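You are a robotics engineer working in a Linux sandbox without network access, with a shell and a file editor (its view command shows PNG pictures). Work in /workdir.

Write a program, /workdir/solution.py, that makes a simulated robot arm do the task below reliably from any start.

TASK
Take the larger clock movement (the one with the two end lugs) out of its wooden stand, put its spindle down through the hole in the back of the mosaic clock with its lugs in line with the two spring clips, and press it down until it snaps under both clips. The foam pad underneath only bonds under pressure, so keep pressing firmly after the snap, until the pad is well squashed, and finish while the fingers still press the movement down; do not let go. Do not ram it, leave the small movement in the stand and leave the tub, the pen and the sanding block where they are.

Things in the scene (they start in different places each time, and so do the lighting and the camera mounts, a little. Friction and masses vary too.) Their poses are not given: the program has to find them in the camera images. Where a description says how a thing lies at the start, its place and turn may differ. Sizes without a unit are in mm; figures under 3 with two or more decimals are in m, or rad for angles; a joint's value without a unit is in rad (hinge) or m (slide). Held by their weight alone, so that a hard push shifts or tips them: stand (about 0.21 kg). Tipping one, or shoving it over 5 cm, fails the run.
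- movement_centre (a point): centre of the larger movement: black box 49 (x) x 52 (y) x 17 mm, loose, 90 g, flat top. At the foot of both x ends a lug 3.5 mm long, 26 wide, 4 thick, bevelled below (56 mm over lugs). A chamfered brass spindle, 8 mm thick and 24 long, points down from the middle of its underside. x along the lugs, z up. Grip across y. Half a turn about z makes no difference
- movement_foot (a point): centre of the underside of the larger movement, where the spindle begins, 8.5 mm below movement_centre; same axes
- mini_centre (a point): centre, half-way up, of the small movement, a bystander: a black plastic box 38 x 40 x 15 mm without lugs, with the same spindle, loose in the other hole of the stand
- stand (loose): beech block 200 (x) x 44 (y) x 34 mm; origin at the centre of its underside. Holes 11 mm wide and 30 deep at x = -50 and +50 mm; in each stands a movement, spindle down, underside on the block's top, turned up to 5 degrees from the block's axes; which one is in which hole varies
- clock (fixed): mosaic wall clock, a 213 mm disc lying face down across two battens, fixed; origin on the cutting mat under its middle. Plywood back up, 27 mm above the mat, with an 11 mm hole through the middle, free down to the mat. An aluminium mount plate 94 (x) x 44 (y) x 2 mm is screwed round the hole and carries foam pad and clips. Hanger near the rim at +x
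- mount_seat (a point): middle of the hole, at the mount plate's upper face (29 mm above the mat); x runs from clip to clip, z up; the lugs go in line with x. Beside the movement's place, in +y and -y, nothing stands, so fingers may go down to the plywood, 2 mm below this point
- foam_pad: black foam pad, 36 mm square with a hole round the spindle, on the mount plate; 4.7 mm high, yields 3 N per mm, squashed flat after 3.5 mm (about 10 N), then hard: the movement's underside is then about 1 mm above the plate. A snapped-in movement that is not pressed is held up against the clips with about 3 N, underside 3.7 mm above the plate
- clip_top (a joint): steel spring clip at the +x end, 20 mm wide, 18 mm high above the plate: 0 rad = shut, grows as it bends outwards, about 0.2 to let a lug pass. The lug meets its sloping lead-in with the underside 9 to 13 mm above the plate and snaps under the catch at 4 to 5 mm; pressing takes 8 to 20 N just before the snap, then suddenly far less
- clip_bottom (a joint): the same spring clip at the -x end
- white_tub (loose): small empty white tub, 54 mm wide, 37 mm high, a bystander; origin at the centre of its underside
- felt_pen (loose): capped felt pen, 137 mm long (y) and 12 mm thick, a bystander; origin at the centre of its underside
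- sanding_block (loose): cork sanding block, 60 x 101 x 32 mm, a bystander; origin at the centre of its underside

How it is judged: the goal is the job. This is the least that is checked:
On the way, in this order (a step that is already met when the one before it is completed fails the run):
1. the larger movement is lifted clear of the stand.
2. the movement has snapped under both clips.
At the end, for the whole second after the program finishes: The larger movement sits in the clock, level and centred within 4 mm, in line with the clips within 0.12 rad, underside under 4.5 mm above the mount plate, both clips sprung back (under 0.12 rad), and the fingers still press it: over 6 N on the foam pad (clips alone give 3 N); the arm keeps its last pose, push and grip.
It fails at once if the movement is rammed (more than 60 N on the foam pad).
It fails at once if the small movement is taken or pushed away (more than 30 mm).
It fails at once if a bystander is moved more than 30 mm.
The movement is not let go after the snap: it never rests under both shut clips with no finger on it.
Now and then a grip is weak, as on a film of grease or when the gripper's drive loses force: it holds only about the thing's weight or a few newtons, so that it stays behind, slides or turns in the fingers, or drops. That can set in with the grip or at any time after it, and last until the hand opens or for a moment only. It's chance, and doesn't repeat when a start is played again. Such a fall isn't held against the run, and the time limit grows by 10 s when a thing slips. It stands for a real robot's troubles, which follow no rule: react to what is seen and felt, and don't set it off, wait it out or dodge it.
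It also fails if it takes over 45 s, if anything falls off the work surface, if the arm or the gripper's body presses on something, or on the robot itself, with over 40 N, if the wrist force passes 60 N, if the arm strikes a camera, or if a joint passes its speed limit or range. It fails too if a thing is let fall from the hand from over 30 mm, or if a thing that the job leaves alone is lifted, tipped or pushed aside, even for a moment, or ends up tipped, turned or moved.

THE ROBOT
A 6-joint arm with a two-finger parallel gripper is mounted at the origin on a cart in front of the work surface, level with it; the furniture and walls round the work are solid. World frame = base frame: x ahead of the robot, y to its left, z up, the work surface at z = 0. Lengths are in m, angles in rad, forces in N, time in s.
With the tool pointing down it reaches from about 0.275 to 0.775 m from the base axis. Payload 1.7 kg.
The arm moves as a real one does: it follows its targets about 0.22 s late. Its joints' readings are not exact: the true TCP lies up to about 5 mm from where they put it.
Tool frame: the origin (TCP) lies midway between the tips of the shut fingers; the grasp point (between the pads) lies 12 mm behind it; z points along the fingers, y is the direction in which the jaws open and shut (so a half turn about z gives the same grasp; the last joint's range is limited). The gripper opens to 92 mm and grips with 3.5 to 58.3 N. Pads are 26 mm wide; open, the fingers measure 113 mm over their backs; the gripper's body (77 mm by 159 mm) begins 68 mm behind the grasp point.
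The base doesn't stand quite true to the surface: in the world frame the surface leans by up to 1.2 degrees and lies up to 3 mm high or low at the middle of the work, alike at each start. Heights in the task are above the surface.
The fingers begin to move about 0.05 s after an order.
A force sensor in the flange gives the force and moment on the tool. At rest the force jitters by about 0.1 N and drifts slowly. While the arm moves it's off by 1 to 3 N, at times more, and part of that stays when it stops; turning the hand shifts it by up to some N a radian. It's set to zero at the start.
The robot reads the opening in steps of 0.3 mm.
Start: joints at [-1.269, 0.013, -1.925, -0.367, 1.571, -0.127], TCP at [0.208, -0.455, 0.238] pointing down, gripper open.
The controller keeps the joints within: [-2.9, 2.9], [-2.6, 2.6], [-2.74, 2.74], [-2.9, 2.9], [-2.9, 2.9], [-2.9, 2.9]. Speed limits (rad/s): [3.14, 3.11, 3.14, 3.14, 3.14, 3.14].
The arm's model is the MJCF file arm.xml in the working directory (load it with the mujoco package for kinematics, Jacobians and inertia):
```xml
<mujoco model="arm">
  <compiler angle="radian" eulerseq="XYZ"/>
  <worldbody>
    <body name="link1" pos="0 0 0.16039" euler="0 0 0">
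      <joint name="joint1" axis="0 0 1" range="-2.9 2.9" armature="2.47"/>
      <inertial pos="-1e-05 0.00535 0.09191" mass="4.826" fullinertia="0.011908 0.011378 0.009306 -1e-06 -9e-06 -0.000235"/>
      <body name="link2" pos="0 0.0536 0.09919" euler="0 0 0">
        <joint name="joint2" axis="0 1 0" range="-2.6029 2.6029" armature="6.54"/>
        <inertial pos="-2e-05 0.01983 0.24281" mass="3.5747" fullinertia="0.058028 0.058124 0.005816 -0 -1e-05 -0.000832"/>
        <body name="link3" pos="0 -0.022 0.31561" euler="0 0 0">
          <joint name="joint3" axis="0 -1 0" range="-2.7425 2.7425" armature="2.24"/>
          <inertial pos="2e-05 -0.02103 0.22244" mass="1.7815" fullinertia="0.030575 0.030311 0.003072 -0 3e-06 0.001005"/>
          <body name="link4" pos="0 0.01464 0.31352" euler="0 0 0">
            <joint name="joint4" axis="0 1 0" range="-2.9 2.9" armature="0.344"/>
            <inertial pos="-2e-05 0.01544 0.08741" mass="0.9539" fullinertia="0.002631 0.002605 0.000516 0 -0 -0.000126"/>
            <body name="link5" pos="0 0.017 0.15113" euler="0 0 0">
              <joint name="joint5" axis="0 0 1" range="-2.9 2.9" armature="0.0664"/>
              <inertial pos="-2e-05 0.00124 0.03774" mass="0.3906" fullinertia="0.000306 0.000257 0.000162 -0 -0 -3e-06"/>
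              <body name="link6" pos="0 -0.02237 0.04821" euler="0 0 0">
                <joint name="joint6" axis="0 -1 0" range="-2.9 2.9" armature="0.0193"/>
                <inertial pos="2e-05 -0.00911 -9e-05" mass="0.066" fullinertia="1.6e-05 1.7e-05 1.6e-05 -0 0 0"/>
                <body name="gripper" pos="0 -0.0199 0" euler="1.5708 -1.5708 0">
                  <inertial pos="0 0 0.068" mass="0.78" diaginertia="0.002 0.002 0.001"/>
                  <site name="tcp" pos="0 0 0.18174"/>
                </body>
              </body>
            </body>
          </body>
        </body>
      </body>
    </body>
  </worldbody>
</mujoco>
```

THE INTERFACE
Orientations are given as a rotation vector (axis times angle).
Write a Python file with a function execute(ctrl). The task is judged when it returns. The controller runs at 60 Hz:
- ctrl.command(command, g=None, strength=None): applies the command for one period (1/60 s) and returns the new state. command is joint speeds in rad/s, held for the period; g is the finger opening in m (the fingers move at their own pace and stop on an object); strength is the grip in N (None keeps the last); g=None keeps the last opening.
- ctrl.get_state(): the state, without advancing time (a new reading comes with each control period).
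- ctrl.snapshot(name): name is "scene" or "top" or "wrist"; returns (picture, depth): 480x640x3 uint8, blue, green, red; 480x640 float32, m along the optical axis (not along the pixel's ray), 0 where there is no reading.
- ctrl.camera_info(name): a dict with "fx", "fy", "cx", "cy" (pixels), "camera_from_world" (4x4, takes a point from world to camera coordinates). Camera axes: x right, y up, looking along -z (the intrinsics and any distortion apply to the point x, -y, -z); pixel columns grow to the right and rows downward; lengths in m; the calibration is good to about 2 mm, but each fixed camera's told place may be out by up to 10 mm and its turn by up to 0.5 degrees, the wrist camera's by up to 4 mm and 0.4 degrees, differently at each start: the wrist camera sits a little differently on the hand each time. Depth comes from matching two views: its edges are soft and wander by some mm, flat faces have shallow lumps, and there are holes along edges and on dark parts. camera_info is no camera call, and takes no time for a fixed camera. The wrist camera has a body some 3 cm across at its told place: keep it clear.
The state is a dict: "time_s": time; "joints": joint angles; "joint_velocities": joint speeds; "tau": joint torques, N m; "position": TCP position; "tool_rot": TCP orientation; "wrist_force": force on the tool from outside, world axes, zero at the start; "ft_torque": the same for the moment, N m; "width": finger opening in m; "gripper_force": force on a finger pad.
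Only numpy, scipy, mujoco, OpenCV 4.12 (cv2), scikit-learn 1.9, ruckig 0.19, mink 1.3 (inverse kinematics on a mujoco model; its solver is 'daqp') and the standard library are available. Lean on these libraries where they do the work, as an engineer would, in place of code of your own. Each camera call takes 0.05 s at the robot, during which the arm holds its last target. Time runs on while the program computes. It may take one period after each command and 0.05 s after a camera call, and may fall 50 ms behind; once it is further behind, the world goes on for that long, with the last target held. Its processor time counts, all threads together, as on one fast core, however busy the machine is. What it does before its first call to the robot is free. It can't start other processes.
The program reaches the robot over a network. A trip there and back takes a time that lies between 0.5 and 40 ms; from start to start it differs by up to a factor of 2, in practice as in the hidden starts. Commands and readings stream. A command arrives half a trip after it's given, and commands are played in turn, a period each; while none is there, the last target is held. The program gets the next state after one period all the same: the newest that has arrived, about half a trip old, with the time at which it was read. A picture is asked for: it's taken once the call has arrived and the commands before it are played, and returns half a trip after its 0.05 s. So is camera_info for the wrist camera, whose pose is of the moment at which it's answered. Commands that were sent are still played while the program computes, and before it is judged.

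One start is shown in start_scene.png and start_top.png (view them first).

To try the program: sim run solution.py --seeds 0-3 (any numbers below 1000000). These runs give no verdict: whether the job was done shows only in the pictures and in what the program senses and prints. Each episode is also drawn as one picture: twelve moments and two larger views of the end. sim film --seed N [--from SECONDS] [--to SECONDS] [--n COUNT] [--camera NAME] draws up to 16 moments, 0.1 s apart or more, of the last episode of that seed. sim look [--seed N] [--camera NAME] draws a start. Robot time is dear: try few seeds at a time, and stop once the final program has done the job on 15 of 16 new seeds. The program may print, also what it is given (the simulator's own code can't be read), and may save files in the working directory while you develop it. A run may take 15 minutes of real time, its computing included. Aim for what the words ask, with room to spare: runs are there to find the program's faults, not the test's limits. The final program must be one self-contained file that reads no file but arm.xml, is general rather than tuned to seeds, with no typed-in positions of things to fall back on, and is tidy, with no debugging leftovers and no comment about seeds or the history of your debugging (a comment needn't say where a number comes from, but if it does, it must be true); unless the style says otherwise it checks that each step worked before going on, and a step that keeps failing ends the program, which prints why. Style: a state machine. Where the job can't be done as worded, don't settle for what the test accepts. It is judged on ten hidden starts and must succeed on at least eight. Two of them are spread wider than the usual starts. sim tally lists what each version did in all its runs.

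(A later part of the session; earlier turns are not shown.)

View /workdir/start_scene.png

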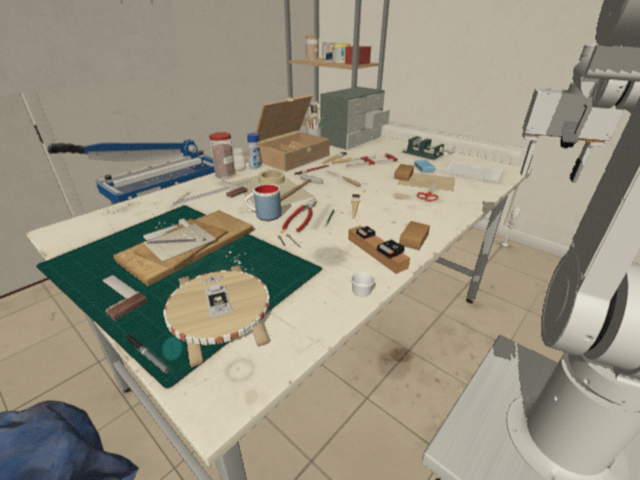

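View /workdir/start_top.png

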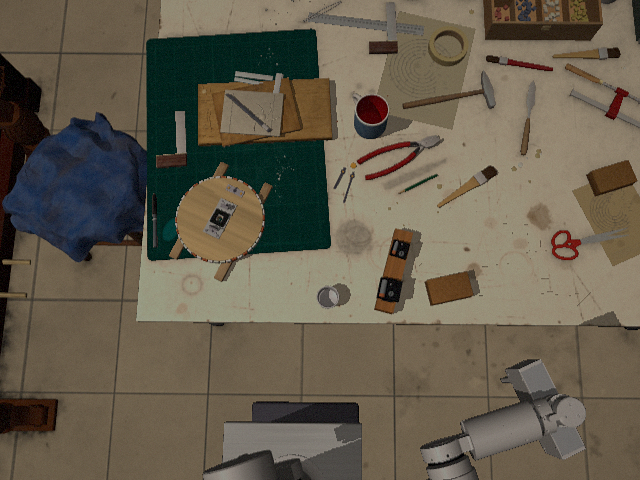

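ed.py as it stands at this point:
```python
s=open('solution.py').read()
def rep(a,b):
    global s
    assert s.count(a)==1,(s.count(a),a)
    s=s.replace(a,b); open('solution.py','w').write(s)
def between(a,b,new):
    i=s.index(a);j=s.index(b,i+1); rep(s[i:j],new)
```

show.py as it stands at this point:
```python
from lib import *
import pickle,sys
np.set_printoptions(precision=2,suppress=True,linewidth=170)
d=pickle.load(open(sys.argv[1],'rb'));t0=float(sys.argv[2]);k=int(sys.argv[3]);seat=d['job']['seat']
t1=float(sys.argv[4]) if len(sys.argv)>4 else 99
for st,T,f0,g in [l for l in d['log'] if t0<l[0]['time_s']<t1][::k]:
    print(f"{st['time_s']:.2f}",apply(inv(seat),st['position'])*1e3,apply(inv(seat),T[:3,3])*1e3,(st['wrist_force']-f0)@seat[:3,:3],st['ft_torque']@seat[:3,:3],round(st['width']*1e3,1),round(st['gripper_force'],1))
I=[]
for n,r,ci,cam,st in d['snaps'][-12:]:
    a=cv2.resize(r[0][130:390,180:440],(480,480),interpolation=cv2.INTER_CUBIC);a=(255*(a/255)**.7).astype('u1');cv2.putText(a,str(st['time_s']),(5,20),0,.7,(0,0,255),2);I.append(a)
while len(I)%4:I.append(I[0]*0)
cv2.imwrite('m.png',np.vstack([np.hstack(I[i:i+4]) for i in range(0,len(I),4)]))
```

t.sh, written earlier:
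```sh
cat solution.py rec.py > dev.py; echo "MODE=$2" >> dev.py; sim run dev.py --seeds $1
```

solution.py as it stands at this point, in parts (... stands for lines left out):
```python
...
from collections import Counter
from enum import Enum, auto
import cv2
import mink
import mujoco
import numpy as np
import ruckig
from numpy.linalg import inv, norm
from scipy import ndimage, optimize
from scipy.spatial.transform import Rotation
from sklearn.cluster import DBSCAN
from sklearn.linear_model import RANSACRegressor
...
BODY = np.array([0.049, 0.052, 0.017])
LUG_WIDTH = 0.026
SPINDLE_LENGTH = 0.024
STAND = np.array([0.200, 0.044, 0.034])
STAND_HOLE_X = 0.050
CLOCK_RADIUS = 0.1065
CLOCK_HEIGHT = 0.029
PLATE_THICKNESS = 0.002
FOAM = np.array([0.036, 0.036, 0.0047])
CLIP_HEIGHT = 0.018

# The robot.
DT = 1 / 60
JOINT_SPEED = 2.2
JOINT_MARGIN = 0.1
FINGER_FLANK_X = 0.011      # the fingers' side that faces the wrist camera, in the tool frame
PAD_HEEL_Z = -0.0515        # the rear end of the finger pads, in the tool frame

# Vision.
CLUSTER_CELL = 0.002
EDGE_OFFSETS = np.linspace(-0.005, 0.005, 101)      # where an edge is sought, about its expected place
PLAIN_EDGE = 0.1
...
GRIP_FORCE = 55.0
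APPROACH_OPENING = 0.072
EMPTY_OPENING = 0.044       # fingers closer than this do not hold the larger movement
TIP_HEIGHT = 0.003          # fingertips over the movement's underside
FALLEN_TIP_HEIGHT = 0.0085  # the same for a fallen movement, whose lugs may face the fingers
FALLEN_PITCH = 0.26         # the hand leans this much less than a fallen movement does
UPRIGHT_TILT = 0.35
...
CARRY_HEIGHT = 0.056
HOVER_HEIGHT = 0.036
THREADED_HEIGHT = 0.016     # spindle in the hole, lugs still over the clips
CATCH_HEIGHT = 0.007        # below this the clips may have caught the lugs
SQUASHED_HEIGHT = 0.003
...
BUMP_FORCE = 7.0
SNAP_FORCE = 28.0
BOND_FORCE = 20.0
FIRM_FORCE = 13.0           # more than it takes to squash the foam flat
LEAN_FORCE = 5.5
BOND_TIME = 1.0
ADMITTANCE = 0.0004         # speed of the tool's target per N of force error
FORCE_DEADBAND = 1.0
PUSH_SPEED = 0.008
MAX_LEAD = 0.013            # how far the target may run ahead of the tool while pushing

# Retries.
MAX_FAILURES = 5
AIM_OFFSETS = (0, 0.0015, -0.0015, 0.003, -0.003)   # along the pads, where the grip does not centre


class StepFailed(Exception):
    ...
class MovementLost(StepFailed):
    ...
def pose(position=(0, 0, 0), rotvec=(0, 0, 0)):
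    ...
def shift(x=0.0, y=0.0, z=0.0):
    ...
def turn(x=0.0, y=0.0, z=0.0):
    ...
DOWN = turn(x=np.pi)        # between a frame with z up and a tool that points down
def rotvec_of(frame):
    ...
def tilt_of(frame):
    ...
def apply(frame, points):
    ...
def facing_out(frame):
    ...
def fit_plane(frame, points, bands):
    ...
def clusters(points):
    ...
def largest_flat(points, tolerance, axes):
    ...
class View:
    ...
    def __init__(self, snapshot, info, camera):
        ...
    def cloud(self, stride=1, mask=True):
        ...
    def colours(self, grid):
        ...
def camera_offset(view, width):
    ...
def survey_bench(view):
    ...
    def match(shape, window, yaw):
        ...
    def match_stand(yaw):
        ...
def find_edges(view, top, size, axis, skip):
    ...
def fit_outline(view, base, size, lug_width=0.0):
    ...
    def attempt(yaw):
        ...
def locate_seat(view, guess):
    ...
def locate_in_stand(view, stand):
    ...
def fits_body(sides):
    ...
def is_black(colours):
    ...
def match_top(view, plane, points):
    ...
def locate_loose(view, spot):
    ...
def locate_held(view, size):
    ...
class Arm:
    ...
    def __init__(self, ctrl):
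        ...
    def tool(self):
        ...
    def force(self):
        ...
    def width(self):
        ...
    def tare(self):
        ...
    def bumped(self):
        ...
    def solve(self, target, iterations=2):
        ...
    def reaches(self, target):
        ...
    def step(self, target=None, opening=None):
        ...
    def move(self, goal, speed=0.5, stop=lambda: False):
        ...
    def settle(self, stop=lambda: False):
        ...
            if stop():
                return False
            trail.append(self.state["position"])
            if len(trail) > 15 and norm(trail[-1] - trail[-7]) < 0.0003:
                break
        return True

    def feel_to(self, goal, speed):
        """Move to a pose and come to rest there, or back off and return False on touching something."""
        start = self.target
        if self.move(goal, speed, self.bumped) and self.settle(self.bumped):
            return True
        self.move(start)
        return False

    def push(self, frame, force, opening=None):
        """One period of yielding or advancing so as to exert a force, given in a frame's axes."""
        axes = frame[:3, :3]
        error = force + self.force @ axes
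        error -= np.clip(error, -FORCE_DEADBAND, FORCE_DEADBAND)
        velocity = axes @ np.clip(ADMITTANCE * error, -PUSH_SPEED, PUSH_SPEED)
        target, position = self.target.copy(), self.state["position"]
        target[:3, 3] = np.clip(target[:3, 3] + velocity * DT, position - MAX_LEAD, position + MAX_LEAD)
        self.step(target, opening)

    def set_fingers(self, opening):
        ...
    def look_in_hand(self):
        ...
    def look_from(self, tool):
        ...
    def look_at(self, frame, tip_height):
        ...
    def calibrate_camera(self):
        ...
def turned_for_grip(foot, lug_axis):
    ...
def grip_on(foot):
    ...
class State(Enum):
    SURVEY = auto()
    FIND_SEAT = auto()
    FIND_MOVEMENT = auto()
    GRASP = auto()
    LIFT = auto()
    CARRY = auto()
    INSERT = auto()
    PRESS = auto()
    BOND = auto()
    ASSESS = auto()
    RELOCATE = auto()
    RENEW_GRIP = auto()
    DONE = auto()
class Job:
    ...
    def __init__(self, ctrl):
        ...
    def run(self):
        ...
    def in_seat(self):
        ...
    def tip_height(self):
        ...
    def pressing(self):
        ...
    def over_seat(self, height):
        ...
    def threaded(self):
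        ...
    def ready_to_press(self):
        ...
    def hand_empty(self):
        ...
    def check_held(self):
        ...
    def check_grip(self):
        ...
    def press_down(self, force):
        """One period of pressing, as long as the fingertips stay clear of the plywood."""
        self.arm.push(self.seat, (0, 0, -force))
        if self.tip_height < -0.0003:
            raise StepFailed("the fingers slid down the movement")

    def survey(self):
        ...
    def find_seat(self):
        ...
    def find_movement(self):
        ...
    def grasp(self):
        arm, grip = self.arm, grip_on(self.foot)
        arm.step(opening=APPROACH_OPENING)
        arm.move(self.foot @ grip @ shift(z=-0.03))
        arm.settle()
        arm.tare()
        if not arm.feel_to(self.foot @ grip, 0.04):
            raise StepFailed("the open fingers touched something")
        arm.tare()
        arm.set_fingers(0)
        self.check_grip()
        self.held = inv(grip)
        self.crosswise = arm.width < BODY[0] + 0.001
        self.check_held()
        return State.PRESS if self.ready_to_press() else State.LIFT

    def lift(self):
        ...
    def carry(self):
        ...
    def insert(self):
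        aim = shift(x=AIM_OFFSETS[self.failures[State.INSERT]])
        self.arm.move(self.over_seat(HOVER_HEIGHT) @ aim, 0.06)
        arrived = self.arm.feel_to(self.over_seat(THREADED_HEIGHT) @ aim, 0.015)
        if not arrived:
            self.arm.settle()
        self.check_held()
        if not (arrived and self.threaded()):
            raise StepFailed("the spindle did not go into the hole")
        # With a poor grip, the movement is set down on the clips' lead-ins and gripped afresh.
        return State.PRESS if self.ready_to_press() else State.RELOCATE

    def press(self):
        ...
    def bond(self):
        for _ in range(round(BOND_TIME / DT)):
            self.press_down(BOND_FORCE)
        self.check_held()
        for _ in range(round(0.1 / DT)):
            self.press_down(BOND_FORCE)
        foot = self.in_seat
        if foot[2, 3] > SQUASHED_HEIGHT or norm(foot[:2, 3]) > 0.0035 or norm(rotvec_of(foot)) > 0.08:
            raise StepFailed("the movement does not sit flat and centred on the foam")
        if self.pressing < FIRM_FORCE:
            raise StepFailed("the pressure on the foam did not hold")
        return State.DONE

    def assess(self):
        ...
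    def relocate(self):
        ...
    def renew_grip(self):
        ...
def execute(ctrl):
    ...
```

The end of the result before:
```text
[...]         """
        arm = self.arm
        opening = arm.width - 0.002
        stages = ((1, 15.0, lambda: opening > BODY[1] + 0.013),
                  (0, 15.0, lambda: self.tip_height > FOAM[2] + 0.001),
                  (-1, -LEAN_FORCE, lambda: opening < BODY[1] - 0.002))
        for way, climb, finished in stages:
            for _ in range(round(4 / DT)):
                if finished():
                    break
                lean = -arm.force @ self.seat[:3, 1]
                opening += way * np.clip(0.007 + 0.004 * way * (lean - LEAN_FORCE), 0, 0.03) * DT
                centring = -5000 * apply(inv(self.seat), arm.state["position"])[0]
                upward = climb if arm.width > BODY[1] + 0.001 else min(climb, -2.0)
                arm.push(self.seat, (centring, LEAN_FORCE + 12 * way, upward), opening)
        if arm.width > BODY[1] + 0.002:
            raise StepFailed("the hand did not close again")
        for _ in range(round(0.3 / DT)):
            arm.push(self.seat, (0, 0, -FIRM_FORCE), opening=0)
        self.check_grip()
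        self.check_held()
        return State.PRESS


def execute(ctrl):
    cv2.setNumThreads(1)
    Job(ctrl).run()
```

```bash
cd /workdir; python3 - <<'E'
from ed import *
between("    def feel_to","    def push",'''    def feel_to(self, goal, speed, stop):
        """Move to a pose and come to rest there, or back off and return False once `stop` says so."""
        start = self.target
        if self.move(goal, speed, stop) and self.settle(stop):
            return True
        self.move(start)
        return False

''')
rep("arm.feel_to(self.foot @ grip, 0.04)","arm.feel_to(self.foot @ grip, 0.04, arm.bumped)")
rep("@ aim, 0.015)","@ aim, 0.015,\n                                   lambda: self.arm.bumped() or self.hand_empty())")
rep('''        for _ in range(round(BOND_TIME / DT)):
            self.press_down(BOND_FORCE)
''','''        firm_for = 0.0
        for _ in range(round(3 * BOND_TIME / DT)):
            self.press_down(BOND_FORCE)
            firm_for = firm_for + DT if self.pressing > 0.8 * BOND_FORCE else 0.0
            if firm_for > BOND_TIME:
                break
''')
E
bash t.sh 21 "('drop','insert',.1)"; bash t.sh 6 "('drop','carry',1.15)"; bash t.sh 22 "('drop','carry',.3)"
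```

```text
seed 21: ran (29.32 s, 1.02 s of it while the program computed)
  peaks (forces smoothed over 0.04 s; joint_speed as a share of its limit): {'wrist_N': 28.67, 'joint_speed': 0.38}
  printed:
      10.4 grasp held [-1.  -4.4  0.5] in_seat [  44.1 -318.    -0.9   -0.     0.4    9.4] F [-0.6 -0.1  1.2] w 51.5
      11.7 lift held [-1.  -4.3  0.4] in_seat [  43.5 -317.9   54.7   -0.     0.4    9.4] F [-0.1  0.  -1.1] w 51.5
      14.3 carry held [-0.9 -4.4  0. ] in_seat [ 0.6  0.3 36.9  0.1 -0.4 -0. ] F [0. 0. 0.] w 51.5
    inject 14.45
      15.2 insert held [-0.9 -4.4  0. ] in_seat [-0.5  0.4 34.9 -0.   0.   0. ] F [-0.5 -0.1  0.3] w 0.3
    15.2 s: INSERT failed: the movement has slipped out of the fingers
      18.4 relocate foot [630.8 166.9  44.3  -0.1  -0.7 -23.3] F [-0.2 -0.5  0.4] w 72.1
      21.4 grasp held [-0.4 -3.6 -1.7] in_seat [ 0.4  0.2  9.5  0.1 -1.8 -0. ] F [-0.3 -0.2  0.9] w 51.8
      23.6 press held [-0.4 -3.6 -1.7] in_seat [ 0.6  0.6  1.   0.2 -0.2  0. ] F [-10.3  -1.8  13.1] w 51.8
      26.7 bond held [-0.7 -3.5 -0.7] in_seat [0.4 0.6 1.  0.5 0.3 0. ] F [-6.4 -1.3 25. ] w 51.8
    Done: underside 1.0 mm over the plate, pressed with 25 N.
    after [25.2 26.2 26.5 26.5 26.6 26.6 26.5]
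    data/r_20701234592.pkl
seed 21 drawn, picture: /workdir/pics/film_30_21.png
1 run
seed 6: ran (44.8 s, 1.7 s of it while the program computed)
  peaks (forces smoothed over 0.04 s; joint_speed as a share of its limit): {'wrist_N': 19.51, 'joint_speed': 0.66}
  printed:
      9.9 grasp held [-1.1 -2.9  0.7] in_seat [-125.9 -275.6    1.8    0.1    0.7    3.6] F [-0.8  0.2  1.2] w 51.8
      11.5 lift held [-1.  -2.9  0.3] in_seat [-126.2 -275.2   55.4    0.1    0.3    3.6] F [-0.4  0.2 -1.5] w 51.8
    inject 12.6167
      12.9 carry held [-1.  -2.9  0.3] in_seat [-18.9 -47.7  60.    0.1  -0.3   0.6] F [-1.8  0.5 -0.3] w 43.4
    12.9 s: CARRY failed: the movement has slipped out of the fingers
      17.1 relocate foot [577.   84.9  51.3 -28.5  41.2  65.2] F [-2.1 -6.2  1.9] w 72.1
      20.2 grasp held [-1.5 -8.5 15. ] in_seat [-26.1 -59.   18.4 -31.3  40.4  71.9] F [-0.2  0.3  0.5] w 48.4
      21.3 lift held [-1.5 -8.4 15.1] in_seat [-26.5 -59.3  57.4 -31.3  40.6  71.8] F [ 0.1 -0.  -2. ] w 48.4
      23.4 carry held [-1.5 -8.5 15. ] in_seat [ 0.6  0.2 37.2 -0.  -0.1 90. ] F [0. 0. 0.] w 48.4
      26.2 insert held [-1.5 -8.5 14.9] in_seat [ 0.5 -0.6 36.2  0.  -0.1 90. ] F [ 0.1  0.  -0.7] w 48.4
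    26.2 s: INSERT failed: the spindle did not go into the hole
      28.5 insert held [-1.5 -8.5 15.1] in_seat [-0.1  1.4 35.9 -0.1  0.1 90. ] F [ 0.4  0.7 -0.6] w 48.4
    28.5 s: INSERT failed: the spindle did not go into the hole
      30.5 insert held [-1.6 -8.5 15.3] in_seat [ 0.7 -2.  16.4 -0.2  0.1 90. ] F [ 1.8 -3.2  1.2] w 48.4
      34.3 relocate foot [610.9 141.2  43.2   0.2  -0.6  -6.9] F [1.5 6.1 1.9] w 72.1
      37.2 grasp held [-1.4 -2.8  1.6] in_seat [-1.   0.5 10.9  0.   1.5  0.1] F [-0.2 -0.2  0.6] w 51.8
      39.2 press held [-1.4 -2.8  1.6] in_seat [ 0.4 -0.4  1.8  0.  -0.2 -0. ] F [-9.3 -2.7 13. ] w 51.8
      42.2 bond held [-1.5 -2.8  1.7] in_seat [ 0.4 -0.3  1.9  0.2 -0.8 -0. ] F [-1.3 -1.7 18.3] w 51.8
    Done: underside 1.9 mm over the plate, pressed with 18 N.
    after [18.3 18.3 18.  18.1 18.  18.2 18.2]
    data/r_20801210161.pkl
seed 6 drawn, picture: /workdir/pics/film_31_6.png
1 run
seed 22: ran (23.47 s, 1.03 s of it while the program computed)
  peaks (forces smoothed over 0.04 s; joint_speed as a share of its limit): {'wrist_N': 2.28, 'joint_speed': 0.38}
  printed:
      10.1 grasp held [-0.9 -3.9 -0.1] in_seat [ -11.7 -291.     0.4   -0.    -0.1    0.9] F [-0.2  0.1  1. ] w 51.8
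      11.3 lift held [-1.  -3.8  0.5] in_seat [ -12.1 -290.5   54.6    0.     0.6    0.9] F [ 0.2 -0.1 -1.5] w 51.8
    inject 11.6333
      11.9 carry held [-1.  -3.8  0.5] in_seat [  -9.8 -248.2   56.     0.     0.4    0.7] F [ 0.5 -1.4  1. ] w 43.4
    11.9 s: CARRY failed: the movement has slipped out of the fingers
      14.1 relocate foot [ 625.3 -120.8   90.7   -0.1   -0.4    9.6] F [-0.   0.3 -0.3] w 72.1
    14.1 s: RELOCATE failed: the movement lies spindle up, and this program cannot turn it over
      15.8 relocate foot [ 625.3 -120.8   90.7   -0.1   -0.4    9.6] F [-0.4 -0.2 -0.1] w 72.1
    15.8 s: RELOCATE failed: the movement lies spindle up, and this program cannot turn it over
      17.5 relocate foot [ 625.3 -120.8   90.7   -0.1   -0.4    9.6] F [-0.1 -0.2 -0.1] w 72.1
    17.5 s: RELOCATE failed: the movement lies spindle up, and this program cannot turn it over
      19.1 relocate foot [ 625.3 -120.8   90.7   -0.1   -0.4    9.6] F [-0.1 -0.1 -0.3] w 72.1
    19.1 s: RELOCATE failed: the movement lies spindle up, and this program cannot turn it over
      20.8 relocate foot [ 625.3 -120.8   90.7   -0.1   -0.4    9.6] F [ 0.2 -0.1  0. ] w 72.1
    20.8 s: RELOCATE failed: the movement lies spindle up, and this program cannot turn it over
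    Stopping, the job is not done: RELOCATE keeps failing.
    after [-0.1 -0.1 -0.1 -0.2  0.1  0.1  0.1]
    data/r_20862374050.pkl
seed 22 drawn, picture: /workdir/pics/film_32_22.png
1 run
```

```bash
cd /workdir; python3 show.py data/r_20701234592.pkl 23.5 9 27; python3 - <<'E'
from solution import *
import pickle,glob
np.set_printoptions(precision=2,suppress=True,linewidth=150)
O=[]
for f in sorted(glob.glob('data/r_*')):
    d=pickle.load(open(f,'rb'));n,r,ci,cam,st=d['snaps'][1]
    o=camera_offset(View(r,ci,inv(pose(st['position'],st['tool_rot']))@cam),st['width'])*1e3
    key=d['snaps'][0][3][0,3].round(5)
    if key not in [k for k,_ in O]: O.append((key,o))
O=np.array([o for _,o in O]);print(len(O),O.mean(0),O.std(0),O.min(0),O.max(0));print(np.c_[O,norm(O,axis=1)].T)
def S(T): return np.r_[T[:3,3]*1e3,np.degrees(rotvec_of(T))]
d=pickle.load(open('data/r_20801210161.pkl','rb'));seat=d['job']['seat']
for n,r,ci,cam,st in d['snaps'][2:12]:
    try: print(st['time_s'],S(inv(seat)@pose(st['position'],st['tool_rot'])@DOWN),S(inv(seat)@fit_outline(View(r,ci,cam),seat,FOAM)))
    except StepFailed as e: pass
E
```

```text
23.52 [1.17 0.59 4.62] [-0.4  -0.39  1.58] [-8.43 -5.76 13.33] [-1.17  1.87  0.04] 51.8 55.0
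23.67 [1.16 0.62 4.59] [-0.85 -0.67  1.25] [-9.61 -6.3  15.41] [-1.34  2.06  0.04] 51.8 55.0
23.82 [1.18 0.62 4.56] [-1.37 -1.    1.08] [-9.76 -6.84 18.54] [-1.46  2.18  0.04] 51.8 55.0
23.97 [1.19 0.61 4.54] [-1.91 -1.35  1.07] [-9.54 -7.   21.71] [-1.46  2.19  0.05] 51.8 55.0
24.12 [1.16 0.6  4.5 ] [-2.43 -1.7   1.17] [-9.48 -6.71 24.98] [-1.47  2.13  0.04] 51.8 55.0
24.27 [1.1  0.57 4.52] [-2.92 -2.03  1.44] [-5.54 -3.66 22.75] [-0.86  1.29  0.03] 51.8 55.0
24.42 [0.98 0.48 4.59] [-3.08 -2.12  1.48] [ 1.94  1.91 15.07] [ 0.3  -0.23  0.  ] 51.8 55.0
24.57 [0.96 0.48 4.69] [-2.99 -2.04  1.21] [ 4.04  4.04 12.58] [ 0.74 -0.79 -0.02] 51.8 55.0
24.72 [0.95 0.49 4.68] [-2.8  -1.88  0.86] [ 3.88  3.26 12.9 ] [ 0.66 -0.71 -0.03] 51.8 55.0
24.87 [0.95 0.47 4.64] [-2.62 -1.73  0.49] [ 3.3   3.19 12.83] [ 0.63 -0.64 -0.03] 51.8 55.0
25.02 [0.96 0.46 4.67] [-2.47 -1.6   0.12] [ 3.3   2.93 12.59] [ 0.55 -0.58 -0.01] 51.8 55.0
25.17 [0.98 0.45 4.65] [-2.34 -1.49 -0.27] [ 2.75  2.77 12.38] [ 0.49 -0.48 -0.03] 51.8 55.0
25.32 [0.98 0.48 4.7 ] [-2.24 -1.4  -0.66] [ 2.08  2.12 12.29] [ 0.41 -0.37 -0.02] 51.8 55.0
25.47 [1.02 0.52 4.66] [-2.19 -1.34 -1.06] [ 0.11  0.45 15.5 ] [0.06 0.11 0.01] 51.8 55.0
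25.62 [1.06 0.54 4.58] [-2.2  -1.34 -1.2 ] [-2.61 -1.98 19.69] [-0.45  0.77  0.02] 51.8 55.0
25.77 [1.09 0.54 4.55] [-2.34 -1.41 -1.2 ] [-4.45 -2.93 21.41] [-0.71  1.09  0.02] 51.8 55.0
25.92 [1.11 0.56 4.58] [-2.56 -1.54 -1.19] [-5.   -3.26 21.09] [-0.79  1.17  0.03] 51.8 55.0
26.07 [1.11 0.55 4.58] [-2.8  -1.69 -1.19] [-5.74 -3.88 20.71] [-0.89  1.32  0.05] 51.8 55.0
26.22 [1.1  0.56 4.56] [-3.09 -1.88 -1.19] [-6.02 -4.5  20.45] [-0.99  1.43  0.04] 51.8 55.0
26.37 [1.11 0.55 4.52] [-3.39 -2.07 -1.18] [-5.7  -4.32 22.15] [-0.93  1.34  0.04] 51.8 55.0
26.63 [1.09 0.56 4.53] [-3.67 -2.26 -1.09] [-5.02 -3.63 25.08] [-0.84  1.21  0.03] 51.8 55.0
26.78 [1.1  0.54 4.52] [-3.81 -2.35 -0.97] [-4.6  -3.52 25.78] [-0.83  1.18  0.05] 51.8 55.0
26.93 [1.1  0.53 4.49] [-3.81 -2.35 -0.97] [-4.18 -3.43 26.29] [-0.77  1.11  0.04] 51.8 55.0
23 [ 0.69 -1.52  0.16] [1.63 1.42 1.63] [-1.96 -4.96 -1.96] [3.95 0.73 3.24]
[[-0.98 -0.3   2.35  3.95  1.62 -1.72  0.88  1.09 -0.96  1.26  0.55 -1.96  2.43  1.28 -0.71 -0.83  2.09  3.54 -0.01 -1.36  1.28  2.58 -0.24]
 [-0.12 -3.98 -1.15 -0.41 -1.35 -0.85 -0.16 -2.39 -3.74  0.15 -2.58 -0.24 -1.51  0.73 -0.54 -2.19 -4.96 -1.99 -3.45 -0.85 -1.33 -1.23 -0.9 ]
 [-0.56 -0.09  3.24  2.77 -1.41  1.44 -1.61  0.27  2.66 -0.33 -0.07  2.81 -1.64 -0.63  0.55 -1.12 -1.96 -1.49  1.62 -1.72 -0.91 -0.29  2.1 ]
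 [ 1.13  4.    4.16  4.84  2.54  2.4   1.84  2.64  4.69  1.31  2.64  3.43  3.3   1.61  1.05  2.6   5.73  4.33  3.81  2.35  2.06  2.87  2.29]]
2.9 [-62.13  -1.43  94.75  -0.    -0.53   6.99] [-0.15 -0.25 -0.   -0.    0.    0.  ]
3.85 [-62.71   4.92  46.59  -0.03  -0.23   0.81] [ 0.  0.  0. -0.  0.  0.]
15.1167 [-67.26 -42.3   86.43   0.    -0.05   0.01] [-0.5  0.   0.  -0.   0.   0. ]
17.125 [-15.68 -10.63  90.5  -19.85  28.13  76.28] [ 1.55 -2.25 -0.   -0.    0.    0.  ]
20.225 [-24.72 -53.33  24.77 -21.4   27.87  74.31] [ 1.55 -1.9  -0.   -0.    0.    0.  ]
21.3083 [-25.1  -53.71  63.67 -21.36  27.97  74.31] [ 1.4 -1.8 -0.  -0.   0.   0. ]
```

```bash
cd /workdir; python3 - <<'E'
from ed import *
rep("FINGER_FLANK_X = 0.011","FINGER_FLANK_X = 0.013")
rep("FORCE_DEADBAND = 1.0\n","FORCE_DEADBAND = 1.0\nSIDE_FORCE = 6.0            # left alone while pressing, or the arm would hunt against its friction\n")
rep("def push(self, frame, force, opening=None):","def push(self, frame, force, opening=None, deadband=FORCE_DEADBAND):")
rep("np.clip(error, -FORCE_DEADBAND, FORCE_DEADBAND)","np.clip(error, -deadband, deadband)")
rep("self.arm.push(self.seat, (0, 0, -force))","self.arm.push(self.seat, (0, 0, -force), deadband=np.array([SIDE_FORCE, SIDE_FORCE, FORCE_DEADBAND]))")
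E
bash t.sh 6 "('drop','carry',1.15)"; bash t.sh 23 None;  python3 show.py $(ls -t data/r_* | head -1) 18.5 10
```

```text
seed 6: ran (42.78 s, 1.95 s of it while the program computed)
  peaks (forces smoothed over 0.04 s; joint_speed as a share of its limit): {'wrist_N': 25.44, 'joint_speed': 0.66}
  printed:
      10.0 grasp held [-1.1 -3.   0.2] in_seat [-125.4 -275.9    1.6    0.1    0.1    3.6] F [-0.6  0.2  1.2] w 51.8
      11.2 lift held [-1.1 -2.9  0.8] in_seat [-126.2 -275.3   54.6    0.1    0.9    3.6] F [-0.2  0.2 -1.6] w 51.8
    inject 12.3667
      12.7 carry held [-1.1 -2.9  0.8] in_seat [-19.  -47.3  60.    0.1  -0.3   0.6] F [ 0.3 -0.8  0.1] w 43.4
    12.7 s: CARRY failed: the movement has slipped out of the fingers
      16.9 relocate foot [587.7  96.   93.1   0.3  -0.8  -6.5] F [-1.5 -6.1  1.4] w 72.1
    16.9 s: RELOCATE failed: no black outline of the expected size
      21.6 relocate foot [572.1  87.1  50.3 -29.4  40.7  64.2] F [-1.7 -5.7  1.8] w 72.1
      24.6 grasp held [-1.6 -8.6 15. ] in_seat [-33.3 -57.8  17.3 -32.2  39.9  70.9] F [ 0.1 -0.3  0.2] w 48.4
      25.7 lift held [-1.6 -8.6 15. ] in_seat [-33.7 -58.2  56.2 -32.2  40.   70.9] F [ 0.2  0.2 -1.8] w 48.4
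      27.8 carry held [-1.6 -8.6 15.3] in_seat [ 0.5  0.1 37.1 -0.3  0.2 90. ] F [0. 0. 0.] w 48.4
      29.8 insert held [-1.6 -8.6 14.9] in_seat [ 0.4 -0.  16.7  0.3 -0.4 90. ] F [ 0.2 -1.4  0. ] w 48.4
      34.0 relocate foot [613.  141.2  43.4   0.2  -0.6  -6.9] F [1.3 6.  1.9] w 72.1
      36.9 grasp held [-1.  -2.9  0.1] in_seat [-0.4  0.7 10.9  0.   0.   0.2] F [0.1 0.2 0.3] w 51.8
      38.8 press held [-1.  -2.9  0.1] in_seat [ 0.7  0.1  1.8  0.  -0.1 -0. ] F [-10.3  -1.4  13. ] w 51.8
      40.1 bond held [-1.2 -2.8  0.5] in_seat [ 0.8  0.2  1.9  0.1 -0.2 -0.1] F [-7.7 -0.8 20.8] w 51.8
    Done: underside 1.9 mm over the plate, pressed with 21 N.
    after [21.  21.  21.  21.1 21.  21.  21.1]
    data/r_21049791626.pkl
seed 6 drawn, picture: /workdir/pics/film_33_6.png
1 run
seed 23: ran (30.52 s, 1.1 s of it while the program computed)
  peaks (forces smoothed over 0.04 s; joint_speed as a share of its limit): {'wrist_N': 25.16, 'joint_speed': 0.38}
  printed:
      10.2 grasp held [-1.  -3.2  0.6] in_seat [ 159.5 -324.6    0.6   -0.1    0.6    9.6] F [-0.1 -0.1  0.7] w 51.8
      11.4 lift held [-1.  -3.2  0.6] in_seat [ 158.9 -324.4   54.4   -0.1    0.7    9.6] F [ 0.2  0.1 -0.4] w 0.3
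    11.4 s: LIFT failed: the movement has slipped out of the fingers
      15.0 relocate foot [ 650.1 -191.1   34.3    0.    -0.4  -12.6] F [ 0.5 -0.  -0.5] w 72.1
      17.9 grasp held [-0.8 -2.9  0.8] in_seat [ 158.4 -325.1    0.7   -0.1    0.6    9.6] F [-0.5  0.1  1.1] w 51.8
      19.1 lift held [-0.9 -3.   0.6] in_seat [ 157.7 -325.    54.5   -0.     0.6    9.6] F [-0.2 -0.  -1.7] w 51.8
      21.8 carry held [-0.9 -3.   0.7] in_seat [ 0.7  0.2 37.3  0.1  0.  -0. ] F [0. 0. 0.] w 51.8
      23.8 insert held [-0.8 -2.9  0.4] in_seat [ 0.4  0.2 16.7  0.  -0.3 -0. ] F [-0.1  0.6 -0.1] w 51.8
      26.5 press held [-0.8 -2.9  0.4] in_seat [ 0.6  1.   1.5  0.1 -0.2  0. ] F [-11.   -1.3  13.1] w 51.8
      27.9 bond held [-0.8 -2.9  0.9] in_seat [ 0.8  1.2  1.4  0.3 -0.   0. ] F [-10.4  -1.1  24. ] w 51.8
    Done: underside 1.4 mm over the plate, pressed with 24 N.
    after [24.  20.7 20.7 20.6 20.6 20.5 20.7]
    data/r_21135798078.pkl
seed 23 drawn, picture: /workdir/pics/film_34_23.png
1 run
18.51 [ 157.67 -324.89   24.52] [ 158.71 -324.95   46.94] [-0.53  0.19 -1.2 ] [-0.01 -0.02  0.18] 51.8 55.0
18.68 [ 158.4  -324.83   42.23] [ 158.71 -324.95   57.92] [-0.04 -0.62 -1.69] [ 0.   -0.03  0.16] 51.8 55.0
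18.84 [ 159.5  -324.81   55.36] [ 158.71 -324.95   58.01] [ 0.27 -0.42 -0.91] [-0.01 -0.03  0.17] 51.8 55.0
19.01 [ 158.85 -324.79   57.26] [ 158.71 -324.95   58.01] [-0.21  0.13 -1.96] [-0.01 -0.03  0.17] 51.8 55.0
19.30 [ 158.91 -324.84   58.14] [ 158.2  -323.91   58.01] [ 0.17  0.22 -1.35] [-0.01 -0.03  0.17] 51.8 55.0
19.47 [ 159.01 -324.83   59.24] [ 147.27 -301.39   58.08] [ 0.42 -1.04 -1.39] [-0.05 -0.07  0.17] 51.8 55.0
19.63 [ 150.57 -308.37   59.08] [ 129.13 -264.04   58.19] [ 0.81 -0.61 -0.56] [-0.06 -0.06  0.17] 51.8 55.0
19.80 [ 134.44 -274.63   58.83] [ 110.93 -226.56   58.31] [ 0.46 -0.83 -1.84] [ 0.   -0.03  0.18] 51.8 55.0
19.97 [ 117.07 -238.05   59.2 ] [  92.73 -189.08   58.42] [ 1.15  0.46 -0.75] [-0.02 -0.03  0.17] 51.8 55.0
20.13 [  99.08 -200.72   59.35] [  74.53 -151.6    58.54] [-1.19  1.   -1.64] [-0.02 -0.03  0.15] 51.8 55.0
20.30 [  80.99 -163.28   59.45] [  56.33 -114.12   58.65] [ 0.73 -1.46 -2.85] [-0.   -0.02  0.15] 51.8 55.0
20.47 [  62.9  -125.81   59.61] [ 38.13 -76.64  58.77] [ 2.01  0.52 -1.06] [ 0.   -0.01  0.16] 51.8 55.0
20.63 [ 44.15 -88.6   59.73] [ 19.93 -39.16  58.88] [ 1.34 -0.53 -1.19] [ 0.01 -0.01  0.13] 51.8 55.0
20.80 [ 26.95 -50.76  63.05] [ 4.04 -6.44 58.98] [ 1.23  0.94 -0.87] [ 0.01 -0.03  0.17] 51.8 55.0
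20.97 [ 11.17 -18.28  63.24] [ 0.92 -0.   59.  ] [ 0.88  0.18 -0.69] [0.04 0.04 0.13] 51.8 55.0
21.13 [ 4.03 -4.51 61.81] [ 0.92 -0.   53.25] [ 0.57 -0.02 -1.21] [0.04 0.   0.14] 51.8 55.0
21.30 [ 1.89 -1.74 55.5 ] [ 0.92  0.   43.25] [ 0.79 -0.72 -0.83] [0.01 0.01 0.14] 51.8 55.0
21.47 [ 2.36 -0.17 47.21] [ 0.92  0.   39.  ] [ 1.12 -0.16 -0.96] [ 0.01 -0.02  0.16] 51.8 55.0
21.63 [ 1.62 -0.01 41.02] [ 0.92  0.   39.  ] [ 1.15 -0.53 -1.1 ] [ 0.01 -0.02  0.14] 51.8 55.0
21.92 [ 1.47  0.27 40.14] [ 0.91  0.   39.  ] [-0.12  0.05  0.19] [ 0.01 -0.01  0.12] 51.8 55.0
22.08 [ 1.4   0.2  39.84] [ 0.86 -0.   38.52] [0.19 0.35 0.21] [ 0.   -0.02  0.15] 51.8 55.0
22.25 [ 1.28  0.24 39.23] [ 0.86 -0.   36.02] [0.15 0.4  0.01] [ 0.01 -0.02  0.15] 51.8 55.0
22.42 [ 1.19  0.18 37.09] [ 0.86  0.   33.52] [-0.16  0.97 -0.31] [ 0.   -0.02  0.15] 51.8 55.0
22.58 [ 1.13  0.16 34.59] [ 0.86  0.   31.02] [-0.72  0.46  0.17] [ 0.01 -0.03  0.15] 51.8 55.0
22.75 [ 1.15  0.17 32.15] [ 0.86  0.   28.52] [-0.72  0.65 -0.33] [ 0.01 -0.    0.15] 51.8 55.0
22.92 [ 1.18  0.19 29.73] [ 0.86  0.   26.02] [-0.34  0.18 -0.21] [-0.   -0.01  0.14] 51.8 55.0
23.08 [ 1.18  0.17 27.22] [ 0.86  0.   23.52] [-0.08 -0.15 -0.1 ] [-0.   -0.01  0.14] 51.8 55.0
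23.25 [ 1.2   0.17 24.75] [ 0.86  0.   21.02] [-0.    0.   -0.21] [ 0.01 -0.01  0.15] 51.8 55.0
23.42 [ 1.17  0.17 22.2 ] [ 0.86  0.   18.99] [-0.46  0.32  0.18] [-0.01 -0.01  0.16] 51.8 55.0
23.58 [ 1.09  0.15 20.09] [ 0.86  0.   18.99] [-0.69  0.7  -0.29] [ 0.02 -0.01  0.14] 51.8 55.0
23.88 [ 1.2   0.21 19.68] [ 0.85  0.   18.8 ] [ 0.    0.25 -0.15] [-0.   -0.01  0.14] 51.8 55.0
24.04 [ 1.05  0.16 19.24] [ 0.8   0.   18.14] [0.02 0.15 0.24] [ 0.01 -0.01  0.13] 51.8 55.0
24.21 [ 0.55  0.05 18.22] [ 0.8   0.   18.14] [0.19 1.   0.02] [ 0.01 -0.01  0.14] 51.8 55.0
24.38 [ 0.47  0.21 18.19] [ 0.8   0.   17.74] [-0.4   0.91 -0.08] [-0.03 -0.01  0.15] 51.8 55.0
24.54 [ 0.76  0.44 18.31] [ 0.8   0.   16.41] [0.07 0.28 0.02] [ 0.01 -0.01  0.13] 51.8 55.0
24.71 [ 0.28  0.2  16.58] [ 0.8   0.   15.08] [0.06 0.29 0.04] [ 0.02 -0.03  0.16] 51.8 55.0
24.88 [ 0.43  0.28 15.44] [ 0.8   0.   13.74] [-0.41  0.31 -0.42] [ 0.02 -0.01  0.17] 51.8 55.0
25.04 [ 0.64  0.51 14.5 ] [ 0.8   0.   12.41] [-0.83  0.14  0.89] [0.01 0.13 0.16] 51.8 55.0
25.21 [ 0.97  0.67 13.57] [ 0.8   0.   11.08] [-0.94  0.17  1.61] [-0.03  0.11  0.15] 51.8 55.0
25.38 [ 1.17  0.84 12.55] [0.8  0.   9.74] [-1.12  0.58  3.1 ] [-0.    0.12  0.14] 51.8 55.0
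25.54 [ 1.31  0.92 11.43] [0.8  0.   8.41] [-1.45 -0.09  5.62] [-0.02  0.14  0.15] 51.8 55.0
25.71 [ 1.51  1.05 10.53] [0.8 0.  7.1] [-5.04 -1.81  9.85] [-0.44  0.84  0.14] 51.8 55.0
25.88 [0.9  0.71 7.85] [0.8  0.   5.78] [-1.58  0.29  1.57] [0.03 0.14 0.14] 51.8 55.0
26.04 [1.   0.76 6.74] [0.8  0.   4.45] [-3.36 -1.01  3.98] [-0.27  0.63  0.17] 51.8 55.0
26.21 [1.18 0.9  5.99] [0.8  0.   3.12] [-5.1  -2.17  6.04] [-0.44  0.97  0.17] 51.8 55.0
26.38 [1.29 0.96 4.96] [0.8  0.   2.27] [-6.76 -3.15  9.26] [-0.74  1.4   0.16] 51.8 55.0
26.54 [1.41 1.03 4.41] [0.7  0.   1.68] [-12.52  -7.36  16.39] [-1.57  2.53  0.16] 51.8 55.0
26.71 [1.61 1.19 4.4 ] [ 0.37 -0.02  1.42] [-12.38  -7.17  16.94] [-1.53  2.5   0.16] 51.8 55.0
26.88 [1.66 1.18 4.37] [-0.11 -0.14  1.31] [-13.97  -8.14  18.67] [-1.81  2.84  0.17] 51.8 55.0
27.04 [1.62 1.18 4.34] [-0.63 -0.27  1.29] [-13.34  -7.67  19.75] [-1.68  2.66  0.16] 51.8 55.0
27.21 [1.62 1.15 4.32] [-1.09 -0.36  1.29] [-12.15  -6.93  20.81] [-1.52  2.42  0.17] 51.8 55.0
27.38 [1.61 1.17 4.32] [-1.47 -0.4   1.31] [-10.92  -6.22  21.73] [-1.42  2.24  0.15] 51.8 55.0
27.54 [1.61 1.14 4.32] [-1.79 -0.4   1.39] [-10.32  -5.53  22.69] [-1.31  2.08  0.16] 51.8 55.0
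27.84 [1.61 1.13 4.32] [-2.05 -0.4   1.53] [-9.31 -4.98 24.16] [-1.16  1.86  0.17] 51.8 55.0
28.01 [1.58 1.13 4.37] [-2.14 -0.4   1.62] [-5.9  -2.34 20.39] [-0.65  1.22  0.17] 51.8 55.0
28.18 [1.55 1.13 4.36] [-2.14 -0.4   1.62] [-5.85 -2.53 20.87] [-0.64  1.22  0.16] 51.8 55.0
28.34 [1.56 1.12 4.34] [-2.14 -0.4   1.62] [-5.65 -2.36 20.5 ] [-0.64  1.19  0.16] 51.8 55.0
28.51 [1.57 1.14 4.36] [-2.14 -0.4   1.62] [-5.66 -2.41 20.7 ] [-0.65  1.2   0.16] 51.8 55.0
28.68 [1.56 1.12 4.35] [-2.14 -0.4   1.62] [-5.42 -2.85 20.6 ] [-0.66  1.19  0.16] 51.8 55.0
28.84 [1.56 1.13 4.36] [-2.14 -0.4   1.62] [-5.86 -2.56 20.83] [-0.66  1.19  0.18] 51.8 55.0
29.01 [1.57 1.12 4.34] [-2.14 -0.4   1.62] [-5.77 -2.5  20.69] [-0.64  1.2   0.17] 51.8 55.0
```

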